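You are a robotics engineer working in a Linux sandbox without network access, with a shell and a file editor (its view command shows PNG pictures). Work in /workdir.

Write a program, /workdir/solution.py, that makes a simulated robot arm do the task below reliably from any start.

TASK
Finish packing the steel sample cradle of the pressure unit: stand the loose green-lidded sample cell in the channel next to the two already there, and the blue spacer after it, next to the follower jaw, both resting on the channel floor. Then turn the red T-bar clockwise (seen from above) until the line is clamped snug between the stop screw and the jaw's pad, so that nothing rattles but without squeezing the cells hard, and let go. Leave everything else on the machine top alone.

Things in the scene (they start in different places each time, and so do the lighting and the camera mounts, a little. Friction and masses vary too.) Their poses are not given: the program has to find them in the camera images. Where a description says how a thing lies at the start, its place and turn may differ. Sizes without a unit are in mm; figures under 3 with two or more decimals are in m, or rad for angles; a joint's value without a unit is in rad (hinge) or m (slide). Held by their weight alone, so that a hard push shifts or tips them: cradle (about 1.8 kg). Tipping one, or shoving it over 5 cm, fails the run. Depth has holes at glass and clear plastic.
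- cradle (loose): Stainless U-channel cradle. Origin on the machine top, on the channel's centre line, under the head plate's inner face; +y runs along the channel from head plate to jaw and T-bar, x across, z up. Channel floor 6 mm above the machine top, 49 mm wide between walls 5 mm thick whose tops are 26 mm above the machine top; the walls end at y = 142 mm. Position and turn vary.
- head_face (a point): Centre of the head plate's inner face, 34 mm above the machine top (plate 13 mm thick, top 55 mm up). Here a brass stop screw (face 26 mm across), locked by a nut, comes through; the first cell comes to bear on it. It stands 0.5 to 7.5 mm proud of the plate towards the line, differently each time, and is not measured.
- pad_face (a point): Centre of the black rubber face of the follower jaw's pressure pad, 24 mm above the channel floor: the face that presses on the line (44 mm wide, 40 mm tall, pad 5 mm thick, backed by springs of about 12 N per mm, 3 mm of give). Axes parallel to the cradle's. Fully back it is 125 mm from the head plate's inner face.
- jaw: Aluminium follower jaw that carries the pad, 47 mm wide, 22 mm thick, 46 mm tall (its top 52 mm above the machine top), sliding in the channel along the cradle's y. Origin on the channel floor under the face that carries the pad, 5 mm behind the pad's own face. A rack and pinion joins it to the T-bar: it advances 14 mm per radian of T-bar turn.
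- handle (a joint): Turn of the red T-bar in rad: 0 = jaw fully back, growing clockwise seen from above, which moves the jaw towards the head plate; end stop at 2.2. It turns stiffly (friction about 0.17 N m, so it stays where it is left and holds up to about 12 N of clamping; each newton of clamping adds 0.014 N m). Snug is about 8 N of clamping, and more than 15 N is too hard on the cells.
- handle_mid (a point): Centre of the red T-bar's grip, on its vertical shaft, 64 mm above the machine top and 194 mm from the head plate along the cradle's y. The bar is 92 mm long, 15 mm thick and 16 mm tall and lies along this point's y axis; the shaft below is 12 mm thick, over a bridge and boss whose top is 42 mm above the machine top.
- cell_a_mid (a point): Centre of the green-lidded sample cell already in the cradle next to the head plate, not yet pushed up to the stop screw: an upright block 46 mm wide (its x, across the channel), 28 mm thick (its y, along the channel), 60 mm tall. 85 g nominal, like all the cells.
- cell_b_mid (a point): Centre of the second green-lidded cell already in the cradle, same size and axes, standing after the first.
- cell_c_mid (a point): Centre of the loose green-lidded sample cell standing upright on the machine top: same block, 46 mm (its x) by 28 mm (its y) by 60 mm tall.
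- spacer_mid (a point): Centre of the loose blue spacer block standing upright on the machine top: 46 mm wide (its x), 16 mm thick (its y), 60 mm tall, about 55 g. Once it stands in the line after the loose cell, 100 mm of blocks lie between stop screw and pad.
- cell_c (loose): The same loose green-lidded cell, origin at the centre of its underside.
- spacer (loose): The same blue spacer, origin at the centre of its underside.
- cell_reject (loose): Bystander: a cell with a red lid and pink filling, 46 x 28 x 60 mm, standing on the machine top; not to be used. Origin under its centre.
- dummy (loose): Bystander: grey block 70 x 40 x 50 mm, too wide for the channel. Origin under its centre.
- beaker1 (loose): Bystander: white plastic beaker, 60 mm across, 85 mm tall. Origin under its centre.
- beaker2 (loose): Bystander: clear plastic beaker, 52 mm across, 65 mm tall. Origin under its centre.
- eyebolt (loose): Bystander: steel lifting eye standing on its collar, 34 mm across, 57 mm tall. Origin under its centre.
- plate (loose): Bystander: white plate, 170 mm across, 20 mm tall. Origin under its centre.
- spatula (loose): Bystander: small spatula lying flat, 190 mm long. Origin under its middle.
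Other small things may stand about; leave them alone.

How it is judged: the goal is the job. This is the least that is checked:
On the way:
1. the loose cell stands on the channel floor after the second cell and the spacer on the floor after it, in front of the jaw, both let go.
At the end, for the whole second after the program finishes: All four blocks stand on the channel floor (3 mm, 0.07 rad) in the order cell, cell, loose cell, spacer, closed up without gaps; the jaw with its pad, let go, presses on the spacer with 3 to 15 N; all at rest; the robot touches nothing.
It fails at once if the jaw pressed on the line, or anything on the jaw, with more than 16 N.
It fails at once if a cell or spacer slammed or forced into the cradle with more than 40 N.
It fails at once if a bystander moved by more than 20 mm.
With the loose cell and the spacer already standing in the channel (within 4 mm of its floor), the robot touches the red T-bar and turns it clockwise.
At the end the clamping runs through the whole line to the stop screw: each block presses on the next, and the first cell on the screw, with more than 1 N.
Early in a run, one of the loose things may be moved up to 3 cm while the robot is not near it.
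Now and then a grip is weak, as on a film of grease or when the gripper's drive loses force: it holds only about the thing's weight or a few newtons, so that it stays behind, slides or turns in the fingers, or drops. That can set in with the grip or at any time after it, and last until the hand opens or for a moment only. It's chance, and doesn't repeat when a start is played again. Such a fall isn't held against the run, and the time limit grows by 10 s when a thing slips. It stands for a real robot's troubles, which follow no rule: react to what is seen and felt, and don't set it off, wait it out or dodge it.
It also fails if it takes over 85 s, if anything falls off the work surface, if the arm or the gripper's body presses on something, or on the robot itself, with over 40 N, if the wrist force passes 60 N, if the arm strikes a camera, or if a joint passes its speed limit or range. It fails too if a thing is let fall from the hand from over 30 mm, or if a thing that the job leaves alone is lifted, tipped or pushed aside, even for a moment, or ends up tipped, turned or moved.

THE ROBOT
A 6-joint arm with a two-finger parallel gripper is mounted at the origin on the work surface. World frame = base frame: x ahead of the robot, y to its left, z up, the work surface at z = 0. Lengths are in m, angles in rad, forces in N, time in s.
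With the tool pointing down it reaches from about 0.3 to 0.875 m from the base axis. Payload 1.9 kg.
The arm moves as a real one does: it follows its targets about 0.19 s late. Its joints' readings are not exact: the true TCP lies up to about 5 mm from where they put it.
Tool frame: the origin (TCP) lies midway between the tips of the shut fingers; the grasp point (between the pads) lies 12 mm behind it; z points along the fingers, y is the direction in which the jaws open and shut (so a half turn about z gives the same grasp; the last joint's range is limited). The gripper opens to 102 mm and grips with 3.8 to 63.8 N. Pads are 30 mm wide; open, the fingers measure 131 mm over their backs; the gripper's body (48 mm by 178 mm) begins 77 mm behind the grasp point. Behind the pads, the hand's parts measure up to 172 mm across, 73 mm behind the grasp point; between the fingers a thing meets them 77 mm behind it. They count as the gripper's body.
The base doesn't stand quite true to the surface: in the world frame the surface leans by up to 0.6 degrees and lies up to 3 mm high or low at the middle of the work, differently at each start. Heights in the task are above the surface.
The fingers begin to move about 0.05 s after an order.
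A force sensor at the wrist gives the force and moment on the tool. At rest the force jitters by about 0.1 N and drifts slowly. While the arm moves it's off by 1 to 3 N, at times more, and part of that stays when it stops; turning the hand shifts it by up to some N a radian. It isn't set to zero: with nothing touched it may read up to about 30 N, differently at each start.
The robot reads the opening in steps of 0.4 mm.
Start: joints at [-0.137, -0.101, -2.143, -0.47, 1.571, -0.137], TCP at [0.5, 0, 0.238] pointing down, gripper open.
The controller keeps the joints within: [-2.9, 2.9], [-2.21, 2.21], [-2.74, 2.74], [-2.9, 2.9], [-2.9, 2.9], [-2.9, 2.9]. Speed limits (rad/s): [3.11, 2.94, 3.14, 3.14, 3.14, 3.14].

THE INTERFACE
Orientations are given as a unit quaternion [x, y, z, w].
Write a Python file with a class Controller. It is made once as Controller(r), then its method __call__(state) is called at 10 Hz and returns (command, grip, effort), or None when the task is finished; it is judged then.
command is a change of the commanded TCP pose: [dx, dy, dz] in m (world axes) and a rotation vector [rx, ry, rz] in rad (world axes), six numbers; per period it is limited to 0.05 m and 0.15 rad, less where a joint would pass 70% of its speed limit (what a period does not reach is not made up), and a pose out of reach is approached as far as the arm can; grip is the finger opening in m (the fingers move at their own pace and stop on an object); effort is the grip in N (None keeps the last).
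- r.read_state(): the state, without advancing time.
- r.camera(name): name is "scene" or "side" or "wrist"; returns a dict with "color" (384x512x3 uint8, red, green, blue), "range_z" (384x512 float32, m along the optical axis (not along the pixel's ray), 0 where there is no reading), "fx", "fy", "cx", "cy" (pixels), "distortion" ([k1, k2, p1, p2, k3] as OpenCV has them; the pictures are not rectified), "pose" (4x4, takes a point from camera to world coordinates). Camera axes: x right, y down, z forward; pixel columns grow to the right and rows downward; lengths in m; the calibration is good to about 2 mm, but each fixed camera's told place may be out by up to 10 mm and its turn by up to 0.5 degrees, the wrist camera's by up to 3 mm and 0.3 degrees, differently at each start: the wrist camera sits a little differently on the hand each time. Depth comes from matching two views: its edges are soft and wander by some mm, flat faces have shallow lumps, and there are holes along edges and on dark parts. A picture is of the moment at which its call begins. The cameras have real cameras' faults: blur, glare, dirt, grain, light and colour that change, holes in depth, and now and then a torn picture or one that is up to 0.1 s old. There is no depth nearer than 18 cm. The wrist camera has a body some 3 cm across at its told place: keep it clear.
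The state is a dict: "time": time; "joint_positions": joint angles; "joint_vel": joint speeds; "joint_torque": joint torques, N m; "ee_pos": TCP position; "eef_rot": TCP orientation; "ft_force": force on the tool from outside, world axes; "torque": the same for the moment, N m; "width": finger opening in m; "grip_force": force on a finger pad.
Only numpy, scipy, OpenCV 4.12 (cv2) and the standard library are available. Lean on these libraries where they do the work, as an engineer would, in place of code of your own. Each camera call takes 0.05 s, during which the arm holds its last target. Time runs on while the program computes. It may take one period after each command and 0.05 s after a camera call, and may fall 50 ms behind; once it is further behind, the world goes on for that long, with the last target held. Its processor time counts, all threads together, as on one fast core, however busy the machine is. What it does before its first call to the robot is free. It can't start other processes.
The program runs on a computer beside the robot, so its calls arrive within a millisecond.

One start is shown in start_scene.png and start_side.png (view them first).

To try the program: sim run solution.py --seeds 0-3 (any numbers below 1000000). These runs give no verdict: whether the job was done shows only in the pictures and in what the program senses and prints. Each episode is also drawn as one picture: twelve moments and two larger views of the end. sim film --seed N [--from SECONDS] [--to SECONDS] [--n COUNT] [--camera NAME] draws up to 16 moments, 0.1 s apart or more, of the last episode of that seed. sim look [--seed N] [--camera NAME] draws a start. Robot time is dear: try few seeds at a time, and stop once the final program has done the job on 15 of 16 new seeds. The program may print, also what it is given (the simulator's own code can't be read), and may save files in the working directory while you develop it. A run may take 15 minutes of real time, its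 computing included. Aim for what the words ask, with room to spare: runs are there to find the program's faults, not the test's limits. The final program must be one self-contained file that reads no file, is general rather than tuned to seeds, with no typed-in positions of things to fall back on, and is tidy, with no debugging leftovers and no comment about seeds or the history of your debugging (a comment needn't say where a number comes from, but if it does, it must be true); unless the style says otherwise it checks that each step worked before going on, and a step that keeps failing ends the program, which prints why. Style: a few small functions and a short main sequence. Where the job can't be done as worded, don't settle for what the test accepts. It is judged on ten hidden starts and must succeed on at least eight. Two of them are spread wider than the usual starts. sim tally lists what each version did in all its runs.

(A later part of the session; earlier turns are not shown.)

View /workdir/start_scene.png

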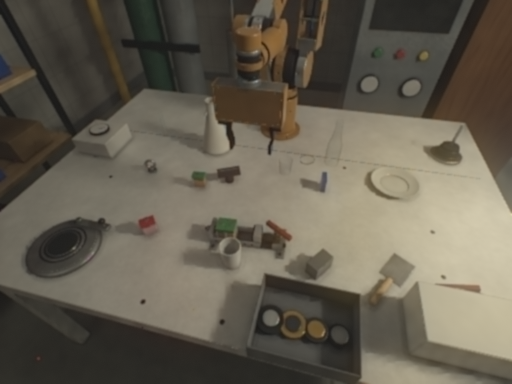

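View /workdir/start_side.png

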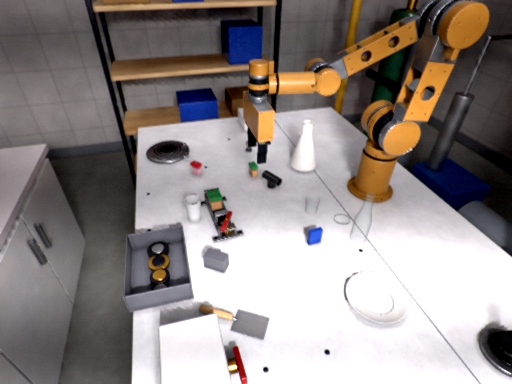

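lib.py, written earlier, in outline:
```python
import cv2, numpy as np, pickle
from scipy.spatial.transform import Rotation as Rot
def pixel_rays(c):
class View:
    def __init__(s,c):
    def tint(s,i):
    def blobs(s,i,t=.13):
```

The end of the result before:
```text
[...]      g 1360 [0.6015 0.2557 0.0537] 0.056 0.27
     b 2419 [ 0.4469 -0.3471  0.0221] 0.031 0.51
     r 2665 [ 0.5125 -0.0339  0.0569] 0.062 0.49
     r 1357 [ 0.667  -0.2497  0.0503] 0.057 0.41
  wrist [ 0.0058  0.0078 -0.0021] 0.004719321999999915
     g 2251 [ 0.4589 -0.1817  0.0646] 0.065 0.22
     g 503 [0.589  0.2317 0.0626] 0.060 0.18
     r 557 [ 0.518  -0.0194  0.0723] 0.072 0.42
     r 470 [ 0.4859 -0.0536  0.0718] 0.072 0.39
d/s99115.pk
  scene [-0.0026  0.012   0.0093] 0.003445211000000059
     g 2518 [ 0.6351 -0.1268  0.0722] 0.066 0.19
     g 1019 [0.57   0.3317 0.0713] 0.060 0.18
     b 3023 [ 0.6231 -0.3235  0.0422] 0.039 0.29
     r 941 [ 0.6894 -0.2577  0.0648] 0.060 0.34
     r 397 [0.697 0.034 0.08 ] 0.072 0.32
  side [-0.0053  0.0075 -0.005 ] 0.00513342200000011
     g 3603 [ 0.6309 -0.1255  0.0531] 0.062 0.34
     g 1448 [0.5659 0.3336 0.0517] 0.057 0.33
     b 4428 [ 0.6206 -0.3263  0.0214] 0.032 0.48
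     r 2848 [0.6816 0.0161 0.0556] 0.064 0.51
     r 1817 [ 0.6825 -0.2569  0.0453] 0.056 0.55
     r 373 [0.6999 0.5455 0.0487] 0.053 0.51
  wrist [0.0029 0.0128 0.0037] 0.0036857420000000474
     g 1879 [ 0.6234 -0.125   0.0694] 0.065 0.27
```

```bash
cd /workdir; cat lib.py > p1.py; cat >> p1.py <<'E'
def wrap(a,p=2*np.pi): return (a+p/2)%p-p/2
def rect(v,m,near):
    n,L,st,_=cv2.connectedComponentsWithStats(cv2.morphologyEx(m.astype(np.uint8),cv2.MORPH_CLOSE,np.ones((5,5))))
    c=[v.P[(L==j)&m] for j in range(1,n) if st[j,4]>300]
    p=min(c,key=lambda p:np.linalg.norm(p.mean(0)[:2]-near[:2]))
    (x,y),(a,b),t=cv2.minAreaRect(p[:,:2].astype(np.float32)*1000)
    print('rect',x,y,a,b,t)
    return np.array([x/1e3,y/1e3,np.median(p[:,2])]),np.radians(t+(90 if b>a else 0))
class Controller:
    def __init__(s,r):
        s.r=r;s.g=s.main();s.grip=.102;s.eff=15;s.D={};s.log=[];s.tag=''
    def __call__(s,st):
        s.st=st;c=next(s.g,None);s.log.append((s.tag,st,c))
        if c is None:
            pickle.dump((s.D,s.log),open('/workdir/d/p%d.pk'%(abs(s.log[0][1]['ft_force'][1])*1),'wb'));return None
        return c,s.grip,s.eff
    def wait(s,n):
        for _ in range(n): yield np.zeros(6)
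    def move(s,p,yaw,v=.35):
        d=np.r_[p-s.st['ee_pos'],(down(yaw)*Rot.from_quat(s.st['eef_rot']).inv()).as_rotvec()]
        n=int(3+10*max(np.linalg.norm(d[:3])/v,np.linalg.norm(d[3:])/.9))
        for w in np.diff(-np.cos(np.linspace(0,np.pi,n+1))/2): yield d*w
        yield from s.wait(5)
        print('t',s.st['time'],'err',(p-s.st['ee_pos'])*1e3,s.st['joint_positions'])
    def snap(s,k):
        s.D[k]=(s.r.camera('wrist'),s.st);return View(s.D[k][0])
    def main(s):
        v=View(s.r.camera('side'));g=v.blobs(1);b=v.blobs(2)[0][1]
        pair=g[0][1];red=min((x[1] for x in v.blobs(0,.28) if x[0]>1000),key=lambda p:abs(np.linalg.norm(p-pair)-.16))
        u=red-pair;u[2]=0;u/=np.linalg.norm(u);cy=np.arctan2(-u[1],-u[0])
        yield from s.move(np.r_[(pair+u*.075)[:2],.2],cy);s.snap('cradle')
        yield from s.move(np.r_[(pair+u*.05)[:2],.11],cy);s.snap('cradle_low')
        yield from s.move(np.r_[(pair+u*.19)[:2],.14],cy);v=s.snap('bar')
        p,a=rect(v,abs(v.h-.072)<.004,pair+u*.16);a=wrap(a-.8,np.pi)+.8
        s.grip=.05
        yield from s.move(p+[0,0,.06],a/2+cy/2)
        yield from s.move(p+[0,0,.06],a);v=s.snap('bar2')
        s.tag='bar';yield from s.move(p-[0,0,.018],a,.15);s.snap('bar3')
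        s.grip=0;s.eff=8;yield from s.wait(12);s.snap('bar4')
        s.grip=.06;yield from s.wait(5);s.tag=''
        yield from s.move(np.r_[p[:2],.2],0)
        for nm,q in(('cell',g[1][1]),('sp',b)):
            s.grip=.102
            yield from s.move(np.r_[q[:2]-[.035,0],.15],0);v=s.snap(nm)
            p,a=rect(v,abs(v.h-.06)<.003,q);a=wrap(a+np.pi/2,np.pi)
            yield from s.move(np.r_[p[:2]-.03*np.array([np.cos(a),np.sin(a)]),.12],a);v=s.snap(nm+'2')
            p,a2=rect(v,abs(v.h-.06)<.003,q);a+=wrap(a2+np.pi/2-a,np.pi)
            s.grip=.07
            yield from s.move(p+[0,0,.02],a);yield from s.move(p-[0,0,.028],a,.15);s.snap(nm+'3')
            s.tag=nm;s.grip=0;s.eff=12;yield from s.wait(8);s.snap(nm+'4')
            yield from s.move(p+[0,0,.08],a);s.snap(nm+'5')
            yield from s.move(p-[0,0,.025],a);f0=s.st['ft_force'][2]
            for i in range(15):
                yield np.r_[0,0,-.0005,0,0,0]
                if s.st['ft_force'][2]-f0>4: break
            yield from s.wait(6);s.grip=.07;yield from s.wait(5);s.tag=''
            yield from s.move(np.r_[p[:2],.16],a)
E
rm -f d/p*; sim run p1.py --seeds 1-3; ls d
```

```text
seed 1: ran (41.05 s)
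  peaks (forces smoothed over 0.04 s; joint_speed as a share of its limit): {'wrist_N': 9.5, 'joint_speed': 0.44}
  printed:
    t 2.25 err [-0.4262  0.3005 -0.7643] [ 0.1109  0.2239 -1.916  -0.5693  1.5694  1.3884]
    t 3.3 err [-0.592  -0.7108 -1.4128] [ 0.0709  0.4033 -1.9917 -0.8266  1.5705  1.3477]
    t 4.55 err [0.2563 1.6634 2.0475] [ 0.3012  0.345  -1.9709 -0.742   1.5717  1.5811]
    rect 555.5924682617188 213.9556884765625 90.66028594970703 14.908554077148438 80.46986389160156
    t 6.8 err [ 0.2855 -1.2989 -0.5638] [ 0.2547  0.3464 -1.9879 -0.7639  1.5713  0.1894]
    t 9.0 err [0.014  0.0858 0.1245] [ 0.2524  0.3474 -1.9888 -0.7652  1.5709 -1.1519]
    t 10.35 err [-0.383   0.0365 -0.8344] [ 0.2524  0.5311 -2.0202 -0.9819  1.5707 -1.1521]
    t 14.45 err [ 0.189  -0.6068  0.1365] [ 0.2537  0.2214 -1.9234 -0.5761  1.5708  0.2533]
    t 16.55 err [-0.5437 -1.0709 -0.9044] [-0.5822  0.3225 -1.9583 -0.7112  1.5714 -0.5835]
    rect 565.2180786132812 -292.0969543457031 27.435075759887695 45.686676025390625 7.691528797149658
    t 17.5 err [ 0.1212  0.7764 -0.3096] [-0.6181  0.4113 -1.9419 -0.7826  1.5706 -0.7508]
    rect 565.1441650390625 -292.7757263183594 27.96862030029297 45.911338806152344 7.440326690673828
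    t 18.45 err [ 0.3013  0.722  -0.3764] [-0.5866  0.544  -1.876  -0.8497  1.5705 -0.7159]
    t 19.55 err [-0.0832 -0.4816  0.5498] [-0.5849  0.6571 -1.8799 -0.9653  1.5711 -0.7152]
    t 21.55 err [ 0.2801 -0.6729  1.8212] [-0.5849  0.4244 -1.8447 -0.6956  1.5708 -0.7152]
    t 22.6 err [-1.0964  1.2236 -4.0111] [-0.5861  0.6425 -1.8802 -0.9578  1.5706 -0.7155]
    t 26.2 err [ 0.5644 -0.1428  1.7713] [-0.5857  0.3914 -1.8294 -0.647   1.5706 -0.7154]
    t 28.9 err [-1.0341  0.6727 -2.1759] [ 0.636   0.1096 -2.2277 -0.7679  1.5681  0.6371]
    rect 398.46575927734375 359.6499938964844 16.602033615112305 46.38334274291992 72.3920669555664
    t 31.15 err [ 0.4306 -0.736   0.1141] [ 0.5726  0.1887 -2.2627 -0.8807  1.5701 -0.6922]
    rect 398.147705078125 358.4266357421875 16.30070686340332 45.34865188598633 71.81934356689453
    t 32.1 err [-0.3895  0.2406 -0.9345] [ 0.6043  0.3462 -2.208  -0.985   1.5709 -0.6489]
    t 33.2 err [ 0.076  -0.385   0.2341] [ 0.6057  0.4961 -2.2119 -1.1369  1.5709 -0.6482]
    t 35.2 err [1.0173 0.2651 2.1082] [ 0.6057  0.1912 -2.1708 -0.7872  1.5709 -0.6482]
    t 36.25 err [-1.6703 -0.7927 -3.9092] [ 0.6046  0.478  -2.2127 -1.1266  1.5706 -0.6485]
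    t 39.75 err [0.1673 0.5355 1.6691] [ 0.6045  0.1503 -2.1528 -0.7293  1.5707 -0.6486]
seed 2: ran (40.55 s)
  peaks (forces smoothed over 0.04 s; joint_speed as a share of its limit): {'wrist_N': 10.52, 'joint_speed': 0.41}
  printed:
    t 2.85 err [-0.5185 -0.044  -0.6761] [-0.3306 -0.0246 -2.194  -0.5986  1.5694  1.5042]
    t 3.9 err [-0.5128  0.1558 -1.2616] [-0.3814  0.194  -2.2965 -0.9219  1.5705  1.454 ]
    t 5.15 err [0.7325 1.0759 1.5152] [-0.1082  0.1675 -2.2094 -0.8036  1.5718  1.7291]
    rect 501.2921142578125 -32.98120880126953 90.84674835205078 15.228948593139648 45.307796478271484
    t 7.4 err [-0.1954 -1.2902 -0.0944] [-0.1995  0.1335 -2.2791 -0.8417  1.571   0.3208]
    t 9.6 err [ 0.031   0.183  -0.0496] [-0.2025  0.1333 -2.2797 -0.8423  1.571  -0.9931]
    t 10.95 err [-0.3895  0.304  -0.8706] [-0.2025  0.3765 -2.317  -1.1244  1.5709 -0.9933]
    t 14.35 err [0.2946 0.2486 0.6704] [-0.2019 -0.026  -2.1976 -0.5979  1.5691 -0.2031]
    t 15.95 err [-0.7411  1.5249 -1.7517] [ 0.3144  0.3693 -1.8889 -0.6901  1.5696  0.3171]
    rect 588.0692138671875 247.5741424560547 46.13043212890625 28.05541229248047 75.09095764160156
    t 17.0 err [ 0.1311 -1.1816  0.2266] [ 0.3187  0.4184 -1.9323 -0.7797  1.5713  0.5768]
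    rect 587.613525390625 247.47938537597656 45.40851593017578 28.538063049316406 75.36341094970703
    t 17.95 err [ 0.31   -0.3984 -0.3705] [ 0.292   0.5437 -1.8724 -0.8458  1.571   0.5474]
    t 19.05 err [-0.1064  0.4484  0.3569] [ 0.2906  0.6564 -1.8761 -0.9612  1.5706  0.5466]
    t 21.05 err [0.3676 0.5623 1.8142] [ 0.2906  0.4252 -1.8401 -0.6917  1.5708  0.5466]
    t 22.1 err [-1.2975 -0.9077 -4.014 ] [ 0.292   0.6422 -1.8763 -0.9536  1.5709  0.5467]
    t 25.7 err [ 0.641  -0.302   1.6307] [ 0.292   0.3939 -1.8254 -0.6458  1.5708  0.5469]
    t 28.2 err [-1.1061 -0.3592 -2.0949] [-0.814   0.1628 -2.1647 -0.758   1.5733 -0.8146]
    rect 436.67303466796875 -325.07672119140625 45.88909912109375 15.520661354064941 4.499134063720703
    t 30.65 err [0.4124 0.8037 0.1825] [-0.7293  0.2212 -2.2203 -0.8708  1.5715  0.7642]
    rect 435.31500244140625 -322.1436462402344 46.38679122924805 16.433950424194336 5.227847576141357
    t 31.6 err [-0.4472 -0.2723 -0.9932] [-0.7626  0.3695 -2.1908 -0.9913  1.5707  0.7165]
    t 32.7 err [0.3051 0.317  0.3476] [-0.7643  0.5178 -2.1934 -1.1398  1.5707  0.7158]
    t 34.7 err [ 0.7607 -0.1177  1.8589] [-0.7643  0.2152 -2.1561 -0.7973  1.5707  0.7158]
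    t 35.75 err [-1.541   0.7615 -3.8379] [-0.7627  0.5001 -2.194  -1.1297  1.571   0.7161]
    t 39.25 err [ 0.3711 -0.6281  1.8302] [-0.7632  0.1649 -2.1355 -0.7261  1.5709  0.7162]
seed 3: ran (40.45 s)
  peaks (forces smoothed over 0.04 s; joint_speed as a share of its limit): {'wrist_N': 10.88, 'joint_speed': 0.46}
  printed:
    t 2.55 err [-0.4114  0.1106 -0.6925] [-0.0777  0.1971 -1.9494 -0.5758  1.5694  1.4698]
    t 3.6 err [-0.7018 -0.4084 -1.4541] [-0.1198  0.3764 -2.0336 -0.8417  1.5706  1.4273]
    t 4.85 err [0.5607 1.5909 1.8657] [ 0.1148  0.3423 -1.9744 -0.743   1.5717  1.6648]
    rect 573.8815307617188 99.25354766845703 91.85382080078125 15.396827697753906 58.2182731628418
    t 7.1 err [ 0.0853 -1.3752 -0.2947] [ 0.0559  0.3196 -2.0308 -0.7798  1.5712  0.3199]
    t 9.3 err [-0.0476  0.1275 -0.162 ] [ 0.0534  0.3196 -2.0315 -0.7807  1.571  -0.9625]
    t 10.65 err [-0.3195  0.1991 -0.6533] [ 0.0534  0.5111 -2.0631 -1.0044  1.5707 -0.9628]
    t 14.35 err [0.1042 0.5257 0.2847] [ 0.0533  0.1894 -1.9603 -0.5761  1.5695  0.0527]
    t 16.45 err [-0.7787 -0.5194 -0.9452] [-0.8286  0.1551 -2.1785 -0.7642  1.5714 -0.8294]
    rect 414.60052490234375 -355.0025939941406 28.420930862426758 45.369972229003906 19.776416778564453
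    t 17.6 err [ 0.0597  0.794  -0.2582] [-0.8871  0.2357 -2.1992 -0.8647  1.5709 -1.2306]
    rect 414.934326171875 -355.2312316894531 27.626541137695312 45.215240478515625 19.627197265625
    t 18.55 err [ 0.5771  0.6111 -0.5225] [-0.8349  0.3807 -2.1763 -0.9869  1.5706 -1.1768]
    t 19.65 err [-0.216  -0.4856  0.4281] [-0.8325  0.5263 -2.1786 -1.1333  1.5707 -1.1757]
    t 21.65 err [ 0.0896 -0.8114  1.7603] [-0.8325  0.2275 -2.1421 -0.7958  1.5709 -1.1757]
    t 22.7 err [-0.8157  1.6235 -3.8047] [-0.8343  0.5088 -2.1791 -1.1234  1.5709 -1.1761]
    t 26.3 err [ 0.7176 -0.5176  1.9884] [-0.8337  0.1764 -2.1217 -0.7235  1.5706 -1.1761]
    t 29.1 err [-0.922   0.8533 -2.3041] [ 0.6473  0.1229 -2.2108 -0.7631  1.5677  0.6483]
    rect 392.5268249511719 350.973388671875 46.289161682128906 16.41365623474121 58.234397888183594
    t 30.55 err [ 0.1607 -0.616   0.058 ] [ 0.6541  0.2069 -2.2384 -0.8743  1.571   1.207 ]
    rect 391.9296875 350.81439208984375 45.6048583984375 16.87702751159668 58.38817596435547
    t 31.5 err [ 0.4286 -0.46   -0.5484] [ 0.6009  0.3373 -2.2394 -1.0068  1.5712  1.1522]
    t 32.6 err [-0.5449  0.33    0.0714] [ 0.5989  0.4915 -2.2422 -1.1629  1.5705  1.1514]
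    t 34.6 err [0.3352 0.7692 1.9492] [ 0.5991  0.1754 -2.2028 -0.8038  1.5707  1.1514]
    t 35.65 err [-1.0967 -1.382  -3.8174] [ 0.6008  0.4735 -2.243  -1.1523  1.571   1.1517]
    t 39.15 err [0.6418 0.2422 1.7871] [ 0.6001  0.1255 -2.1824 -0.7337  1.5709  1.1518]
seed 1 drawn, picture: /workdir/pics/film_9_1.png
seed 2 drawn, picture: /workdir/pics/film_9_2.png
seed 3 drawn, picture: /workdir/pics/film_9_3.png
3 run
p0.pk
p13.pk
p5.pk
s11019.pk
s33214.pk
s45497.pk
s75697.pk
s86312.pk
s99115.pk
```

```bash
cd /workdir; cat > v2.py <<'E'
from lib import *
def pic(c):
    a=c['color'][...,::-1].astype(float);return np.clip(a*200/np.percentile(a,85),0,255).astype(np.uint8)
def hm(c):
    v=View(c);z=cv2.applyColorMap(np.clip(np.nan_to_num(v.h+.01)/.1*255,0,255).astype(np.uint8),cv2.COLORMAP_TURBO);z[~v.ok]=0;return z
if __name__=='__main__':
  D,log=pickle.load(open('d/p13.pk','rb'))
  R=[[pic(D['cradle'][0]),hm(D['cradle'][0]),pic(D['cradle_low'][0]),hm(D['cradle_low'][0])],
   [pic(D['bar'][0]),hm(D['bar'][0]),hm(D['bar2'][0]),pic(D['bar4'][0])],
   [pic(D['cell2'][0]),hm(D['cell2'][0]),pic(D['cell4'][0]),pic(D['cell5'][0])],
   [pic(D['sp2'][0]),hm(D['sp2'][0]),pic(D['sp4'][0]),pic(D['sp5'][0])]]
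  cv2.imwrite('m.png',np.vstack([np.hstack(r) for r in R]))
  T=log[0][1]['ee_pos'].copy()
  for tag,st,c in log:
    if c is None: break
    if tag in('bar','cell'): print(tag,'%.2f'%st['time'],np.round(st['ee_pos']*1e3,1),np.round((T-st['ee_pos'])*1e3,1),st['ft_force'].round(1),st['torque'].round(3),'%.1f %.1f'%(st['width']*1e3,st['grip_force']))
    T+=c[:3]
  for f in('p13','p5','p0'):
    D,log=pickle.load(open(f'd/{f}.pk','rb'))
    for k in D:
        v=View(D[k][0]);print(f,k,v.plane,v.plane@np.r_[D[k][1]['ee_pos'][:2],1])
E
python3 v2.py
```

View /workdir/m.png

```text
bar 9.00 [555.6 213.9 133. ] [-0.5  0.  -0.6] [  2.6 -12.4  -6.3] [-0.152  0.047 -0.128] 50.0 0.0
bar 9.15 [555.6 213.9 133. ] [-0.5  0.  -3.5] [  2.7 -12.4  -6.1] [-0.151  0.042 -0.133] 50.0 0.0
bar 9.25 [556.  214.  131.9] [ -0.9  -0.  -10.9] [  2.9 -12.3  -5.7] [-0.158  0.038 -0.125] 50.0 0.0
bar 9.35 [556.3 214.  127.2] [ -1.2  -0.1 -18.8] [  2.3 -13.   -5.6] [-0.157  0.038 -0.132] 50.0 0.0
bar 9.45 [556.2 214.  117.4] [ -1.   -0.  -23.9] [  2.1 -11.8  -6. ] [-0.152  0.031 -0.131] 50.0 0.0
bar 9.55 [555.8 213.9 104.1] [ -0.7   0.1 -25.5] [  3.  -11.9  -5.7] [-0.159  0.037 -0.136] 50.0 0.0
bar 9.65 [555.5 213.8  89.4] [ -0.4   0.2 -23.4] [  2.9 -13.2  -6.4] [-0.149  0.034 -0.133] 50.0 0.0
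bar 9.75 [555.1 213.7  75.3] [  0.1   0.3 -17.7] [  2.7 -12.5  -5.8] [-0.147  0.038 -0.13 ] 50.0 0.0
bar 9.85 [554.6 213.6  63.8] [ 0.6  0.4 -9.2] [  2.7 -12.8  -6.3] [-0.161  0.032 -0.13 ] 50.0 0.0
bar 9.95 [554.5 213.6  57.3] [ 0.6  0.4 -2.8] [  2.5 -12.6  -7.1] [-0.153  0.035 -0.135] 50.0 0.0
bar 10.05 [555.2 213.7  55.8] [-0.1  0.3 -1.2] [  3.  -12.4  -6.1] [-0.154  0.039 -0.133] 50.0 0.0
bar 10.15 [555.8 213.9  56.2] [-0.7  0.1 -1.6] [  2.7 -12.6  -5.9] [-0.149  0.033 -0.132] 50.0 0.0
bar 10.25 [556.1 213.9  56.3] [-0.9  0.1 -1.7] [  2.8 -12.6  -6.2] [-0.158  0.036 -0.135] 50.0 0.0
bar 10.35 [556.  213.9  56. ] [-0.8  0.1 -1.4] [  2.7 -12.7  -6.2] [-0.151  0.043 -0.133] 50.0 0.0
bar 10.50 [555.8 213.9  55.5] [-0.7  0.1 -0.9] [  2.8 -12.5  -6.3] [-0.149  0.036 -0.135] 43.4 0.0
bar 10.60 [555.8 213.9  55.3] [-0.6  0.1 -0.8] [  2.9 -12.6  -6.3] [-0.153  0.045 -0.128] 17.6 0.0
bar 10.70 [555.6 214.1  55.3] [-0.5 -0.1 -0.7] [  1.1 -10.6  -4.6] [ 0.282  0.438 -0.276] 14.9 8.0
bar 10.80 [555.6 214.1  55.3] [-0.5 -0.1 -0.7] [  1.  -10.3  -4.8] [ 0.302  0.438 -0.268] 14.9 8.0
bar 10.90 [555.6 214.1  55.3] [-0.5 -0.1 -0.7] [  0.5 -10.   -3.3] [ 0.368  0.575 -0.271] 14.9 8.0
bar 11.00 [555.6 214.1  55.3] [-0.5 -0.1 -0.7] [-0.2 -9.8 -2.8] [ 0.423  0.712 -0.271] 14.9 8.0
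bar 11.10 [555.6 214.1  55.3] [-0.5 -0.1 -0.7] [-0.4 -9.4 -2.3] [ 0.507  0.756 -0.279] 14.9 8.0
bar 11.20 [555.6 214.1  55.3] [-0.5 -0.1 -0.7] [-1.  -9.1 -2. ] [ 0.555  0.901 -0.283] 14.9 8.0
bar 11.30 [555.6 214.1  55.2] [-0.5 -0.1 -0.7] [-1.3 -9.  -1.6] [ 0.565  0.921 -0.272] 14.9 8.0
bar 11.40 [555.6 214.1  55.3] [-0.5 -0.1 -0.7] [-1.2 -9.  -1.4] [ 0.562  0.934 -0.274] 14.9 8.0
bar 11.50 [555.6 214.1  55.2] [-0.5 -0.1 -0.7] [-1.3 -9.  -1.6] [ 0.561  0.932 -0.279] 14.9 8.0
bar 11.60 [555.6 214.1  55.2] [-0.5 -0.1 -0.7] [-1.3 -9.  -1.5] [ 0.562  0.933 -0.275] 14.9 8.0
bar 11.75 [555.8 213.3  55.2] [-0.7  0.7 -0.6] [  2.9 -12.6  -6. ] [-0.155  0.022 -0.132] 21.5 0.0
bar 11.85 [555.7 213.2  54.9] [-0.6  0.8 -0.4] [  2.7 -12.7  -6.2] [-0.16   0.037 -0.13 ] 47.7 0.0
bar 11.95 [555.7 213.2  54.9] [-0.6  0.8 -0.3] [  2.6 -12.6  -6.3] [-0.151  0.037 -0.133] 58.6 0.0
bar 12.05 [555.7 213.2  54.9] [-0.6  0.8 -0.3] [  2.6 -12.6  -6.4] [-0.154  0.036 -0.137] 59.8 0.0
cell 19.55 [ 565.2 -292.3   33.3] [-0.6  0.1 -1.2] [  2.5 -13.8  -6.4] [-0.055  0.095 -0.22 ] 70.0 0.0
cell 19.70 [ 565.1 -292.2   32.8] [-0.4  0.  -0.7] [  2.3 -14.   -6.2] [-0.054  0.098 -0.226] 63.3 0.0
cell 19.80 [ 565.1 -292.1   32.7] [-0.4 -0.  -0.6] [  2.1 -13.4  -4.8] [ 0.078  0.175 -0.22 ] 46.1 12.0
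cell 19.90 [ 565.1 -292.1   32.7] [-0.4 -0.  -0.6] [  1.9 -13.6  -5.3] [ 0.01   0.195 -0.228] 46.1 12.0
cell 20.00 [ 565.1 -292.1   32.7] [-0.4 -0.  -0.6] [  2.  -13.5  -5.2] [ 0.002  0.196 -0.226] 46.1 12.0
cell 20.10 [ 565.1 -292.2   32.7] [-0.5 -0.  -0.6] [  1.5 -13.3  -4.7] [ 0.076  0.28  -0.219] 46.1 12.0
cell 20.20 [ 565.2 -292.2   32.7] [-0.5  0.  -0.6] [  1.6 -13.2  -4.2] [ 0.096  0.292 -0.225] 46.1 12.0
cell 20.30 [ 565.2 -292.2   32.7] [-0.5  0.  -0.6] [  1.4 -13.2  -4.3] [ 0.12   0.306 -0.217] 46.1 12.0
cell 20.40 [ 565.2 -292.2   32.7] [-0.5  0.  -0.6] [  1.4 -13.3  -4.2] [ 0.122  0.318 -0.226] 46.1 12.0
cell 20.55 [ 565.2 -292.2   32.7] [-0.5  0.   6.7] [  2.5 -14.1  -6.9] [-0.088  0.078 -0.226] 46.1 12.0
cell 20.65 [ 564.4 -291.7   34.6] [ 0.2 -0.6 24.7] [  2.2 -13.8  -8.6] [-0.057  0.09  -0.22 ] 46.1 12.0
cell 20.75 [ 564.1 -291.5   45.9] [ 0.6 -1.  40.7] [  2.4 -13.8  -9. ] [-0.071  0.088 -0.22 ] 46.1 12.0
cell 20.85 [ 564.3 -291.6   67. ] [ 0.3 -1.  47. ] [  2.  -14.5  -8. ] [-0.059  0.102 -0.22 ] 46.1 12.0
cell 20.95 [ 565.5 -292.4   93.7] [-0.9 -0.3 40.2] [  2.2 -14.8  -7.9] [-0.058  0.098 -0.219] 46.1 12.0
cell 21.05 [ 566.6 -293.1  118.8] [-2.   0.4 22.4] [  2.6 -13.8  -6.3] [-0.056  0.096 -0.217] 46.1 12.0
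cell 21.15 [ 567.  -293.4  135.4] [-2.4  0.7  5.8] [  2.5 -13.6  -6.8] [-0.056  0.098 -0.225] 46.1 12.0
cell 21.25 [ 566.4 -293.   141. ] [-1.8  0.3  0.2] [  2.3 -14.   -6.8] [-0.056  0.096 -0.22 ] 46.1 12.0
cell 21.35 [ 565.1 -292.2  140.1] [-0.5 -0.5  1.1] [  2.2 -13.7  -7.3] [-0.05   0.098 -0.221] 46.1 12.0
cell 21.45 [ 564.8 -292.   139.8] [-0.2 -0.7  1.4] [  2.5 -13.9  -7.1] [-0.054  0.099 -0.215] 46.1 12.0
cell 21.55 [ 564.9 -292.1  140. ] [-0.3 -0.6  1.2] [  2.4 -13.6  -7.1] [-0.058  0.096 -0.226] 46.1 12.0
cell 21.70 [ 565.  -292.2  140.6] [-0.4 -0.6 -9.3] [  2.1 -13.7  -7.2] [-0.036  0.125 -0.218] 46.1 12.0
cell 21.80 [ 566.7 -293.4  138.9] [ -2.    0.5 -33.4] [  2.8 -13.5  -5. ] [-0.052  0.094 -0.215] 46.1 12.0
cell 21.90 [ 567.7 -294.3  124.9] [ -2.9   1.1 -51.3] [  1.  -14.9  -5.3] [-0.052  0.095 -0.228] 46.1 12.0
cell 22.00 [ 567.4 -294.3   98.9] [ -2.6   1.  -51.1] [  2.  -14.   -7.4] [-0.059  0.086 -0.213] 46.1 12.0
cell 22.10 [ 566.1 -293.6   69.7] [ -1.2   0.2 -31.6] [  3.1 -13.1  -7.7] [-0.059  0.079 -0.213] 46.1 12.0
cell 22.20 [ 564.2 -292.6   47.9] [ 0.7 -0.9 -9.9] [  2.6 -13.7  -8.2] [-0.06   0.103 -0.226] 46.1 12.0
cell 22.30 [ 564.  -292.5   39.5] [ 0.9 -0.9 -1.5] [  2.7 -13.7  -7.9] [-0.048  0.1   -0.215] 46.1 12.0
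cell 22.40 [ 565.4 -293.5   40.1] [-0.6  0.1 -2. ] [  2.5 -13.6  -6.6] [-0.066  0.066 -0.222] 46.1 12.0
cell 22.50 [ 566.  -293.9   40.7] [-1.2  0.5 -2.7] [  2.2 -13.9  -6.9] [-0.052  0.097 -0.221] 46.1 12.0
cell 22.60 [ 566.2 -294.    40.9] [-1.4  0.6 -2.8] [  2.4 -13.6  -6.8] [-0.055  0.095 -0.216] 46.1 12.0
cell 22.70 [ 566.1 -293.9   40.3] [-1.2  0.5 -2.8] [  2.3 -14.1  -6.9] [-0.05   0.099 -0.219] 46.1 12.0
cell 22.80 [ 565.8 -293.7   39.3] [-0.9  0.3 -2.3] [  2.3 -13.6  -7. ] [-0.056  0.098 -0.213] 46.1 12.0
cell 22.90 [ 565.6 -293.5   38.4] [-0.7  0.1 -1.8] [  2.7 -13.7  -6.9] [-0.06   0.089 -0.217] 46.1 12.0
cell 23.00 [ 565.5 -293.5   37.6] [-0.6  0.1 -1.6] [  2.5 -13.7  -6.8] [-0.056  0.093 -0.221] 46.1 12.0
cell 23.10 [ 565.4 -293.5   37.1] [-0.5  0.  -1.5] [  2.2 -13.6  -7.2] [-0.056  0.093 -0.219] 46.1 12.0
cell 23.20 [ 565.3 -293.5   36.5] [-0.5  0.1 -1.5] [  2.6 -13.7  -6.9] [-0.051  0.098 -0.215] 46.1 12.0
cell 23.30 [ 565.3 -293.6   36. ] [-0.4  0.1 -1.4] [  2.5 -13.6  -6.8] [-0.056  0.092 -0.229] 46.1 12.0
cell 23.40 [ 565.3 -293.5   35.4] [-0.4  0.1 -1.4] [  2.4 -13.9  -6.9] [-0.052  0.096 -0.222] 46.1 12.0
cell 23.50 [ 565.2 -293.5   34.9] [-0.4  0.1 -1.4] [  2.4 -13.9  -7.1] [-0.055  0.089 -0.224] 46.1 12.0
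cell 23.60 [ 565.2 -293.5   34.4] [-0.3  0.1 -1.4] [  2.5 -13.8  -6.8] [-0.05   0.092 -0.218] 46.1 12.0
cell 23.70 [ 565.2 -293.5   33.9] [-0.3  0.1 -1.3] [  2.5 -13.7  -7.1] [-0.054  0.085 -0.216] 46.1 12.0
cell 23.80 [ 565.2 -293.5   33.3] [-0.3  0.1 -1.3] [  2.5 -13.9  -6.9] [-0.051  0.098 -0.216] 46.1 12.0
cell 23.90 [ 565.1 -293.4   32.8] [-0.3  0.  -1.3] [  2.5 -13.9  -6.8] [-0.056  0.091 -0.22 ] 46.1 12.0
cell 24.00 [ 565.4 -293.6   32.7] [-0.5  0.2 -1.7] [  1.3 -11.8  -1.3] [ 0.438  0.481 -0.216] 46.1 12.0
cell 24.10 [ 565.6 -293.7   32.7] [-0.7  0.3 -1.7] [  0.3 -11.6   1.5] [ 0.665  0.624 -0.205] 46.1 12.0
cell 24.20 [ 565.8 -293.8   32.6] [-0.9  0.4 -1.6] [  0.2 -11.5   2.4] [ 0.683  0.671 -0.203] 46.1 12.0
cell 24.30 [ 565.8 -293.9   32.6] [-1.   0.4 -1.6] [  0.  -11.3   2.7] [ 0.746  0.737 -0.195] 46.1 12.0
cell 24.40 [ 565.9 -293.9   32.6] [-1.   0.5 -1.6] [  0.  -11.2   2.6] [ 0.75   0.726 -0.195] 46.1 12.0
cell 24.50 [ 565.9 -293.9   32.6] [-1.   0.5 -1.6] [ -0.1 -11.1   2.5] [ 0.748  0.74  -0.197] 46.1 12.0
cell 24.60 [ 565.9 -293.9   32.6] [-1.   0.5 -1.6] [  0.2 -11.5   1.9] [ 0.673  0.646 -0.198] 46.1 12.0
cell 24.70 [ 565.7 -293.8   32.4] [-0.9  0.4 -1.4] [  2.7 -13.6  -5.6] [-0.052  0.065 -0.217] 52.4 0.0
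cell 24.80 [ 565.5 -293.7   31.8] [-0.6  0.3 -0.7] [  2.5 -13.7  -6.4] [-0.059  0.089 -0.221] 67.6 0.0
cell 24.90 [ 565.5 -293.7   31.6] [-0.6  0.2 -0.6] [  2.4 -13.7  -6.4] [-0.054  0.096 -0.224] 69.6 0.0
cell 25.00 [ 565.4 -293.6   31.5] [-0.5  0.2 -0.5] [  2.6 -14.   -6.3] [-0.061  0.093 -0.218] 70.0 0.0
p13 cradle [-0.0035  0.0044  0.0029] 0.0014881843457861007
p13 cradle_low [-0.0038  0.0042  0.0033] 0.0014681912105357704
p13 bar [-0.0045  0.0044  0.0031] 0.0017079060080298792
p13 bar2 [-0.0084  0.0029  0.0056] 0.0016184285926800993
p13 bar3 [-0.0085  0.0028  0.0057] 0.0016343175143461383
p13 bar4 [-0.0085  0.0022  0.0059] 0.0016400464468186047
p13 cell [-0.0053  0.002   0.0055] 0.002126620681283611
p13 cell2 [-0.0054  0.002   0.0056] 0.002178350287042169
p13 cell3 [-0.0052  0.0024  0.0056] 0.0019936670715257924
p13 cell4 [-0.0055  0.0021  0.0057] 0.002013014549203489
p13 cell5 [-0.0051  0.0021  0.0055] 0.002007207292072901
p13 sp [-0.0094  0.0067  0.0039] 0.0028673489223723864
p13 sp2 [-0.0098  0.0036  0.0053] 0.0026488094577848138
p13 sp3 [-0.0109  0.0097  0.0034] 0.0025525871015822203
p13 sp4 [-0.0099  0.0059  0.0045] 0.0026664596644711083
p13 sp5 [-0.0098  0.006   0.0044] 0.002655403101648267
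p5 cradle [ 0.0038  0.0082 -0.0011] 4.1158094419573195e-06
p5 cradle_low [ 0.004   0.0086 -0.0011] -0.00018162631680989228
p5 bar [ 0.0035  0.0094 -0.0011] 0.0008616278635150314
p5 bar2 [ 0.0069  0.0086 -0.0027] 0.0004626606487973706
p5 bar3 [ 0.0065  0.0085 -0.0025] 0.00047028979799165326
p5 bar4 [ 0.0065  0.0084 -0.0025] 0.000479358433632037
p5 cell [ 0.0047  0.0109 -0.0024] 0.0030744078344689158
p5 cell2 [ 0.0037  0.0111 -0.0018] 0.003056016083077531
p5 cell3 [ 0.0039  0.0093 -0.0017] 0.002923437824663296
p5 cell4 [ 0.0039  0.0094 -0.0017] 0.0029303749102830724
p5 cell5 [ 0.0019  0.0115 -0.0007] 0.0032490388006448903
p5 sp [ 0.0065  0.0054 -0.0025] -0.0016349869794810396
p5 sp2 [ 0.0045  0.0067 -0.0014] -0.0013806070777294065
p5 sp3 [ 0.0046  0.0061 -0.0016] -0.001546844544101861
p5 sp4 [ 0.0046  0.0063 -0.0015] -0.001529856224595059
p5 sp5 [ 0.0046  0.0059 -0.0016] -0.0015154641477319077
p0 cradle [ 0.0163  0.0065 -0.0093] 0.0003459151768950997
p0 cradle_low [ 0.0162  0.0064 -0.009 ] 0.0005528790308585042
p0 bar [ 0.0156  0.0073 -0.0092] 0.000903825624746616
p0 bar2 [ 0.0094  0.0071 -0.0055] 0.0006124783085900793
p0 bar3 [ 0.0093  0.0069 -0.0051] 0.0008812330038988816
p0 bar4 [ 0.0095  0.0067 -0.0052] 0.0008948710390410033
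p0 cell [ 0.0133  0.0059 -0.0059] -0.0025335536671750093
p0 cell2 [ 0.0122  0.0049 -0.0056] -0.0026938478824101086
p0 cell3 [ 0.0122  0.0052 -0.0052] -0.002005692587399121
p0 cell4 [ 0.0122  0.0053 -0.0052] -0.0020053984638117653
p0 cell5 [ 0.0118  0.0052 -0.0054] -0.0023951713252217694
p0 sp [ 0.0084  0.0127 -0.0084] -0.0007184425523478668
p0 sp2 [ 0.0115  0.0105 -0.0088] -0.0007761266376080066
p0 sp3 [ 0.0112  0.0104 -0.0082] -0.0001980431228443824
p0 sp4 [ 0.0116  0.0104 -0.0084] -0.0002201349531719063
p0 sp5 [ 0.0121  0.0101 -0.0089] -0.0006285608584205744
```

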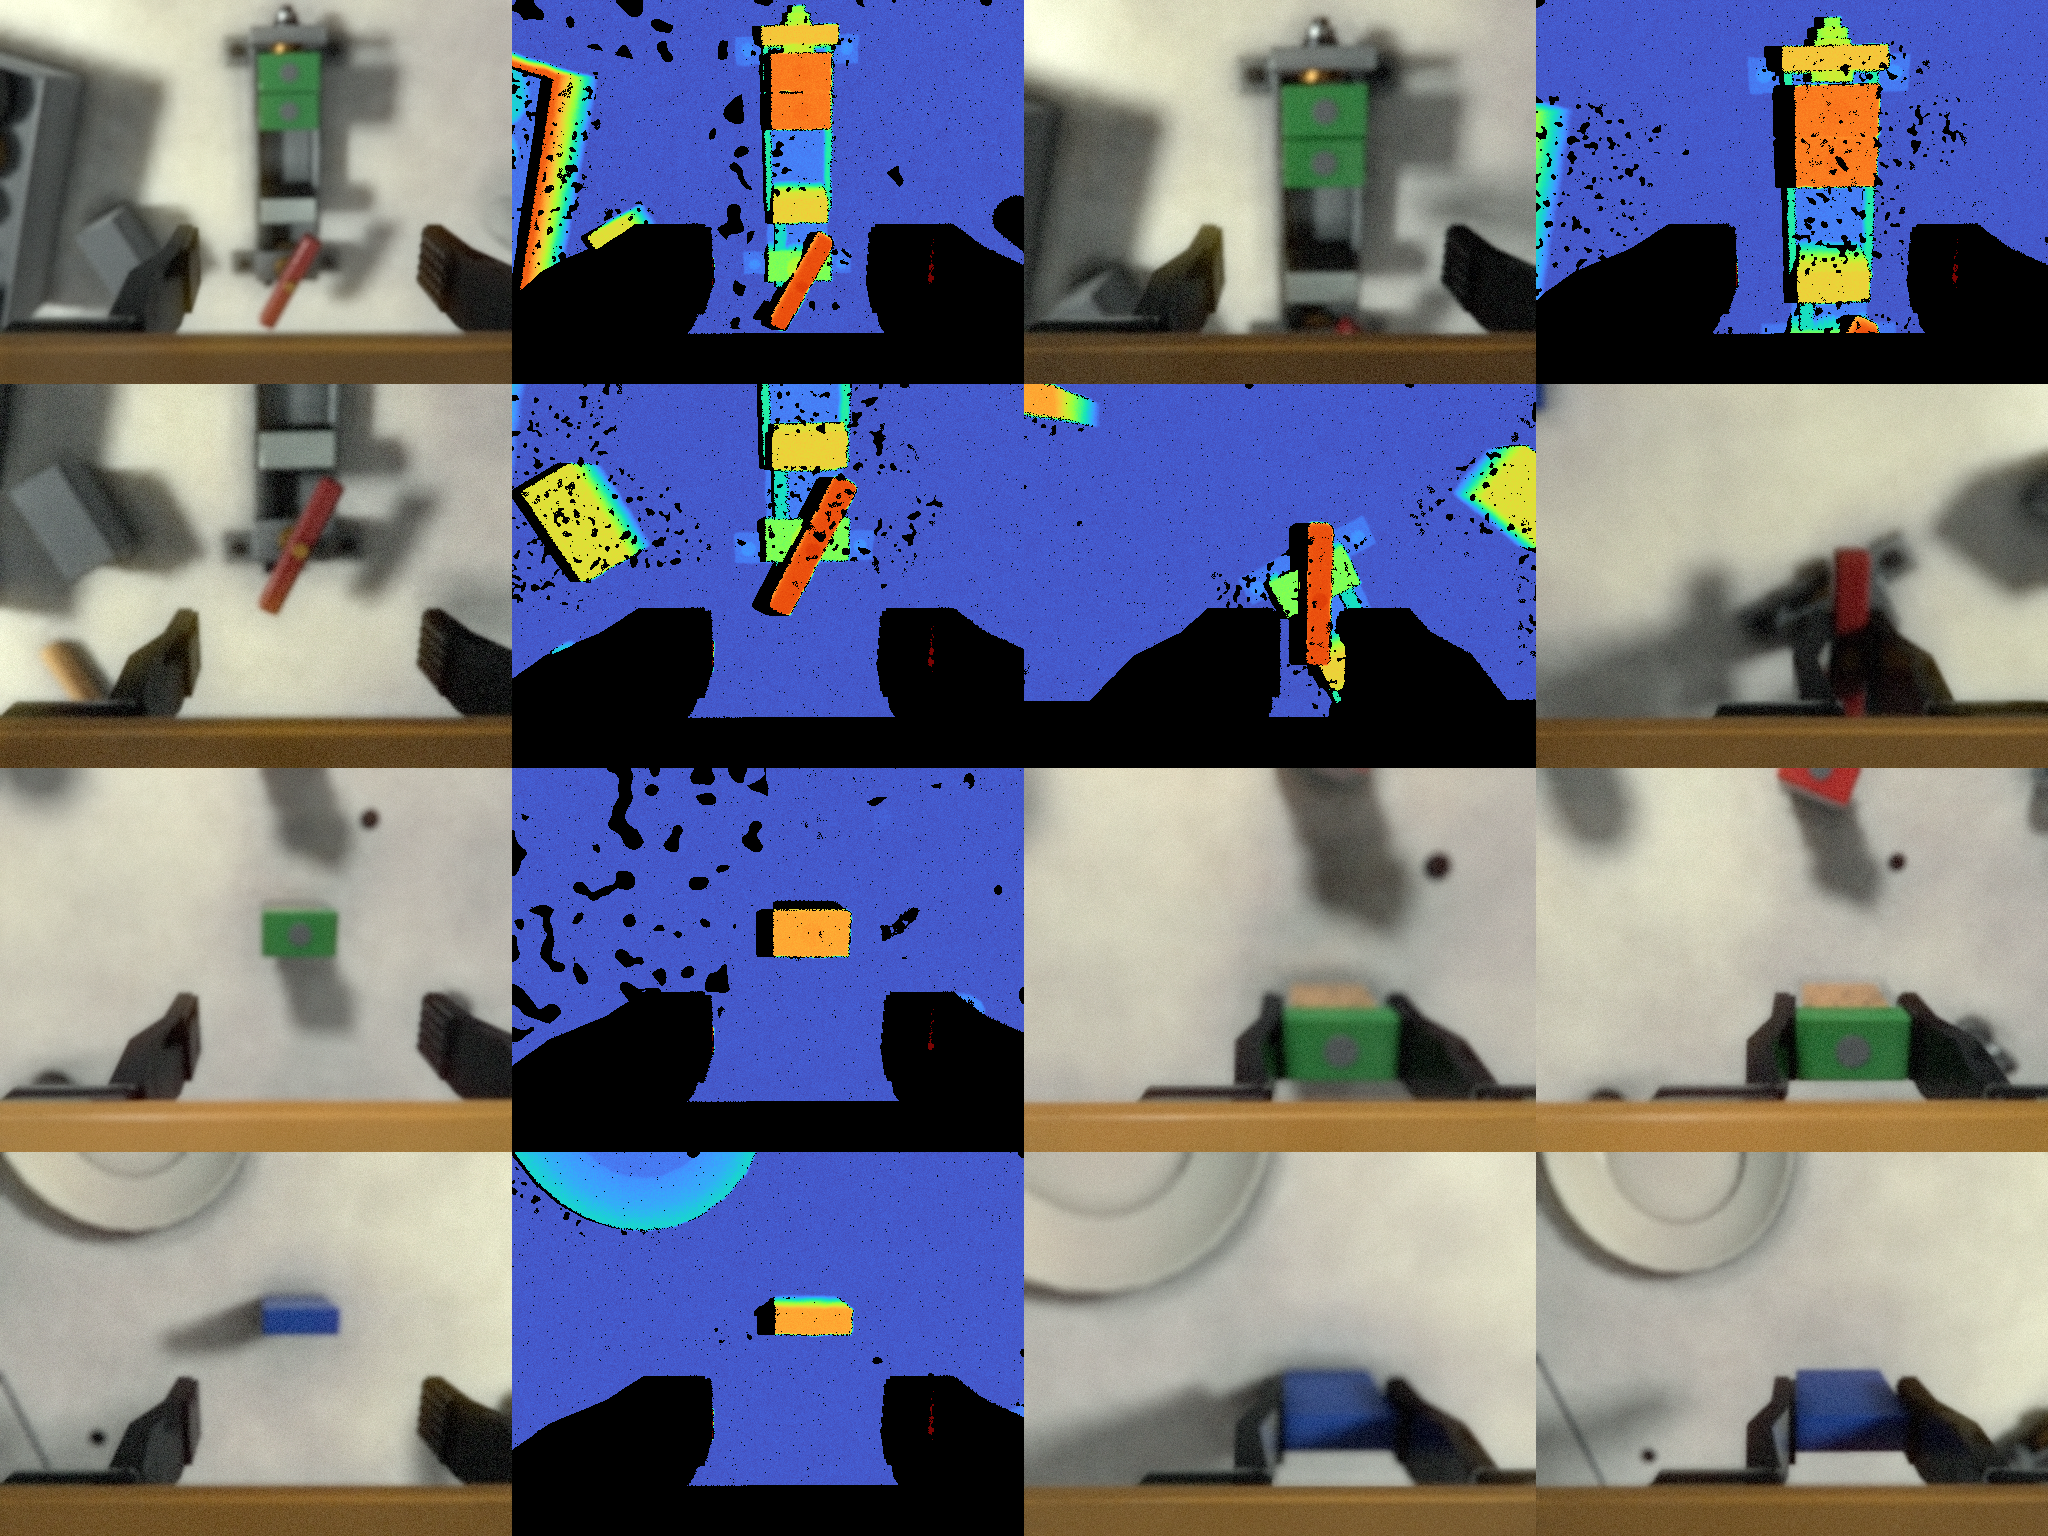

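```bash
cd /workdir; cat > v3.py <<'E'
from lib import *
def onplane(v,m,h):
    n=np.r_[-v.plane[:2],1];r=v.rays[m];return v.eye+r*((v.plane[2]+h-v.eye@n)/(r@n))[:,None]
def rects(v,m,h):
    m=cv2.morphologyEx(cv2.morphologyEx(m.astype(np.uint8),cv2.MORPH_CLOSE,np.ones((3,3))),cv2.MORPH_OPEN,np.ones((3,3)))
    n,L,st,_=cv2.connectedComponentsWithStats(m);o=[]
    for j in range(1,n):
        if st[j,4]>250:
            (x,y),(a,b),t=cv2.minAreaRect(np.float32(onplane(v,L==j,h)[:,:2]*1e3))
            o.append(np.array([x,y,max(a,b),min(a,b),(t+(90 if b>a else 0))%180]))
    return o
np.set_printoptions(precision=1)
for f in('p13','p5','p0'):
    D,log=pickle.load(open(f'd/{f}.pk','rb'));print(f)
    for k in('cradle','cradle_low','bar','bar2'):
        v=View(D[k][0])
        if k=='cradle':
            H=[r for r in rects(v,abs(v.h-.055)<.003,.055) if r[3]<17][0];J=min(rects(v,abs(v.h-.052)<.003,.052),key=lambda r:abs(np.linalg.norm(r[:2]-H[:2])-146)+abs(r[2]-47))
            u=(J-H)[:2];u/=np.linalg.norm(u);M=np.array([[u[1],-u[0]],u]);O=H[:2]+6.5*u;a0=np.degrees(np.arctan2(u[1],u[0]))
        for nm,m,h in(('hj',abs(v.h-.0535)<.005,.0535),('cells',abs(v.h-.066)<.003,.066),('green',v.tint(1)>.16,.066),('bar',abs(v.h-.072)<.003,.072)):
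            for r in rects(v,m,h):
                q=M@(r[:2]-O)
                if abs(q[0])<30: print('  ',k,nm,q,r[2:4],'%.1f'%((r[4]-a0)%180))
    for k in('cell','cell2','cell3','cell4','cell5','sp2','sp3','sp4','sp5'):
        v=View(D[k][0]);st=D[k][1];R=Rot.from_quat(st['eef_rot']).as_matrix()[:2,:2];i=1 if k[0]=='c' else 2
        ch=v.rgb[...,i]-np.maximum(v.rgb[...,i-1],v.rgb[...,i-2]);m=ch>.55*np.percentile(ch[v.tint(i)>.15],75)
        h=.06+(st['ee_pos'][2]-D[k[:-1]+'4'][1]['ee_pos'][2] if k[-1]=='5' else 0)
        for nm,mm in(('col',m),('dep',abs(v.h-.06)<.003)):
            for r in rects(v,mm,h): print('  ',k,nm,r,R.T@(r[:2]-st['ee_pos'][:2]*1e3))
d=pickle.load(open('d/s33214.pk','rb'));v=View(d['scene'])
for n,(u,w) in dict(flaskbase=(224,145),bottlebase=(340,158)).items():
    m=np.zeros((384,512),bool);m[w,u]=1;print(n,onplane(v,m,0)*1e3)
print(v.P[100:110,216]*1e3)
E
python3 v3.py
```

```text
p13
   cradle hj [-0.1 -7. ] [57.8 14.2] 88.7
   cradle hj [  0.1 129.4] [45.2 27.3] 88.8
   cradle cells [ 0.1 35.1] [54.9 44.8] 179.6
   cradle green [-0.5 35.5] [59.4 47.8] 0.1
   cradle bar [  0.7 191.2] [90.8 14.9] 152.5
   cradle_low hj [-0.7 -7.7] [58.8 13.6] 90.2
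   cradle_low hj [  0.2 128.6] [45.8 28.1] 89.0
   cradle_low cells [-0.2 34.5] [55.3 45.2] 179.5
   cradle_low green [-0.5 34.9] [59.4 47.5] 179.0
   bar hj [ -1.3 131.6] [46.4 26.8] 89.7
   bar bar [ -0.4 192.2] [89.9 14.6] 152.4
   bar2 hj [-18.6 136.5] [31.7 16.1] 154.6
   bar2 bar [ -2.9 193.5] [90.  14.5] 152.5
   cell col [ 565.5 -291.9   43.6   27.9   97.2] [29.4 21. ]
   cell dep [ 565.5 -291.7   45.2   27.3   97.2] [29.4 20.8]
   cell2 col [ 565.9 -292.5   43.2   27.1   97.6] [30.8 -0.3]
   cell2 dep [ 565.5 -292.3   45.1   27.8   97.6] [30.5 -0.5]
   cell3 col [ 567.6 -292.1   43.7   30.9   97.4] [2.3 0.1]
   cell4 col [ 568.  -290.9   44.8   31.2   97.4] [ 2.9 -0.9]
   cell5 col [ 567.6 -290.7   44.4   31.2   97.5] [ 2.9 -1.1]
   cell5 dep [ 659.6 -263.6   27.2   10.9   97.5] [ 97.6 -15.9]
   sp2 col [398.7 360.4  45.   18.1 162.3] [30.2  0.6]
   sp2 dep [398.1 358.8  45.   16.  161.5] [28.6  0.6]
   sp3 col [400.4 368.6  43.5  32.9 164. ] [10.  -0.8]
   sp4 col [398.7 369.5  41.4  32.2 161.8] [10.5 -2.6]
   sp5 col [397.4 369.2  40.2  33.1 161.7] [10.5 -3.2]
p5
   cradle hj [-0.2 -6.4] [58.6 11.1] 91.8
   cradle hj [  0.2 128.5] [46.  27.4] 91.8
   cradle cells [ 0.3 34.2] [55.5 45.2] 1.0
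   cradle green [ 0.8 34.4] [56.2 44.3] 0.0
   cradle bar [ -0.1 189.6] [90.3 14.8] 152.3
   cradle_low hj [ 0.5 -8.6] [58.4 14.6] 88.8
   cradle_low hj [  0.5 127.4] [46.3 27.7] 90.6
   cradle_low cells [ 0.7 33.9] [55.6 45.7] 179.9
   cradle_low cells [ -8.6 160.9] [36.9 12.8] 137.5
   cradle_low green [ 0.8 34. ] [56.3 44.4] 0.2
   cradle_low bar [-13.5 161.7] [30.8 15.2] 153.5
   bar hj [ -1.5 130.9] [46.4 27.3] 90.2
   bar bar [ -1.5 191.1] [89.7 14.7] 152.5
   bar2 hj [-15.7 131.6] [30.5 14. ] 154.7
   bar2 bar [  0.8 189. ] [89.7 14.1] 152.2
   cell col [588.3 247.8  44.6  26.4  75. ] [21.7  8. ]
   cell dep [588.5 247.7  45.9  27.9  75.3] [21.9  8.1]
   cell2 col [588.1 247.5  44.   25.8  75.1] [30.5  1.2]
   cell2 dep [588.4 247.6  44.7  27.6  75.3] [30.7  1.1]
   cell3 col [581.1 248.9  41.6  11.7  75. ] [-6.9 -0.1]
   cell4 col [576.8 243.2  34.3  10.4  85.6] [-9.5  6.4]
   cell5 col [579.1 242.9  35.3  10.8  74.9] [-6.8  6. ]
   sp2 col [ 435.9 -322.    45.    16.7    4.4] [26.1  0. ]
   sp2 dep [ 435.8 -322.3   45.2   16.     4.4] [26.4  0.1]
   sp2 dep [ 455.9 -213.5   36.8    5.1  164. ] [-80.5 -28.2]
   sp3 col [ 436.6 -330.2   45.    31.2    5. ] [ 7.9 -0.9]
   sp4 col [ 448.6 -341.5   12.1    6.2  176.5] [ 20.3 -11.9]
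   sp4 col [ 433.4 -325.6   45.6   20.8    5. ] [3.  1.8]
   sp5 col [ 433.8 -331.4   45.3   32.3    5. ] [9.3 1.6]
p0
   cradle hj [-0.2 -6.6] [58.4 14. ] 88.2
   cradle hj [  0.1 128.5] [45.9 27. ] 87.9
   cradle cells [-0.1 35.9] [55.2 45.3] 179.0
   cradle green [ 0.2 36.5] [59.4 45.4] 178.3
   cradle bar [  0.8 192.3] [90.5 14.7] 144.6
   cradle_low hj [-0.6 -7. ] [59.1 13.7] 89.0
   cradle_low hj [  0.4 127.6] [45.6 28.5] 89.3
   cradle_low cells [-0.2 35.2] [55.5 45.6] 178.4
   cradle_low green [-0.2 35.4] [58.8 45.6] 178.4
   bar hj [ -0.8 130.3] [46.3 26.8] 89.5
   bar bar [ -1.  192.8] [90.8 15.1] 145.1
   bar2 hj [-18.6 138.4] [21.8 10.5] 146.9
   bar2 bar [  1.  194.9] [89.8 14.5] 145.2
   cell col [ 415.5 -354.7   45.    28.7  109.7] [ 9.4 13.2]
   cell dep [ 415.1 -354.6   44.9   28.5  109.7] [ 9.  13.1]
   cell dep [ 410.3 -144.6   33.5   22.6  114.3] [   4.4 -196.9]
   cell2 col [ 415.5 -354.9   45.1   27.7  109.7] [31.2 -0.5]
   cell2 dep [ 415.2 -354.9   44.8   27.1  109.7] [30.9 -0.6]
   cell3 col [ 417.8 -354.3   44.5   29.9  109.7] [2.6 0.5]
   cell4 col [ 418.7 -355.4   44.2   29.3  109.7] [3.2 1.9]
   cell5 col [ 417.9 -355.2   44.2   30.5  109. ] [2.6 1.8]
   sp2 col [393.3 352.2  41.7  15.3  58.2] [30.5 -1. ]
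   sp2 dep [392.4 350.8  45.1  16.5  58.2] [30.5  0.6]
   sp3 col [392.6 349.6  43.9  16.8  57.9] [0.6 0.6]
   sp4 col [398.7 343.7  47.   34.5  57.8] [8.9 2.3]
   sp4 col [374.  319.2   8.3   8.  154.4] [ 0.8 36.1]
   sp5 col [398.1 343.9  46.9  34.8  58. ] [8.7 1.8]
   sp5 col [372.2 318.6   9.4   8.5 153.7] [-0.  36.9]
flaskbase [[ 233.2 -232.3   -2.7]]
bottlebase [[190.3 253.9  -1. ]]
[[ 234.9 -242.3  205.6]
 [ 232.6 -244.   200.1]
 [ 236.3 -242.7  198.2]
 [ 234.4 -244.2  192.8]
 [ 234.1 -244.8  188.4]
 [ 234.9 -245.   184.7]
 [ 233.6 -246.1  179.6]
 [ 230.7 -248.1  173.5]
 [ 232.8 -247.6  170.5]
 [ 233.9 -247.6  166.8]]
```

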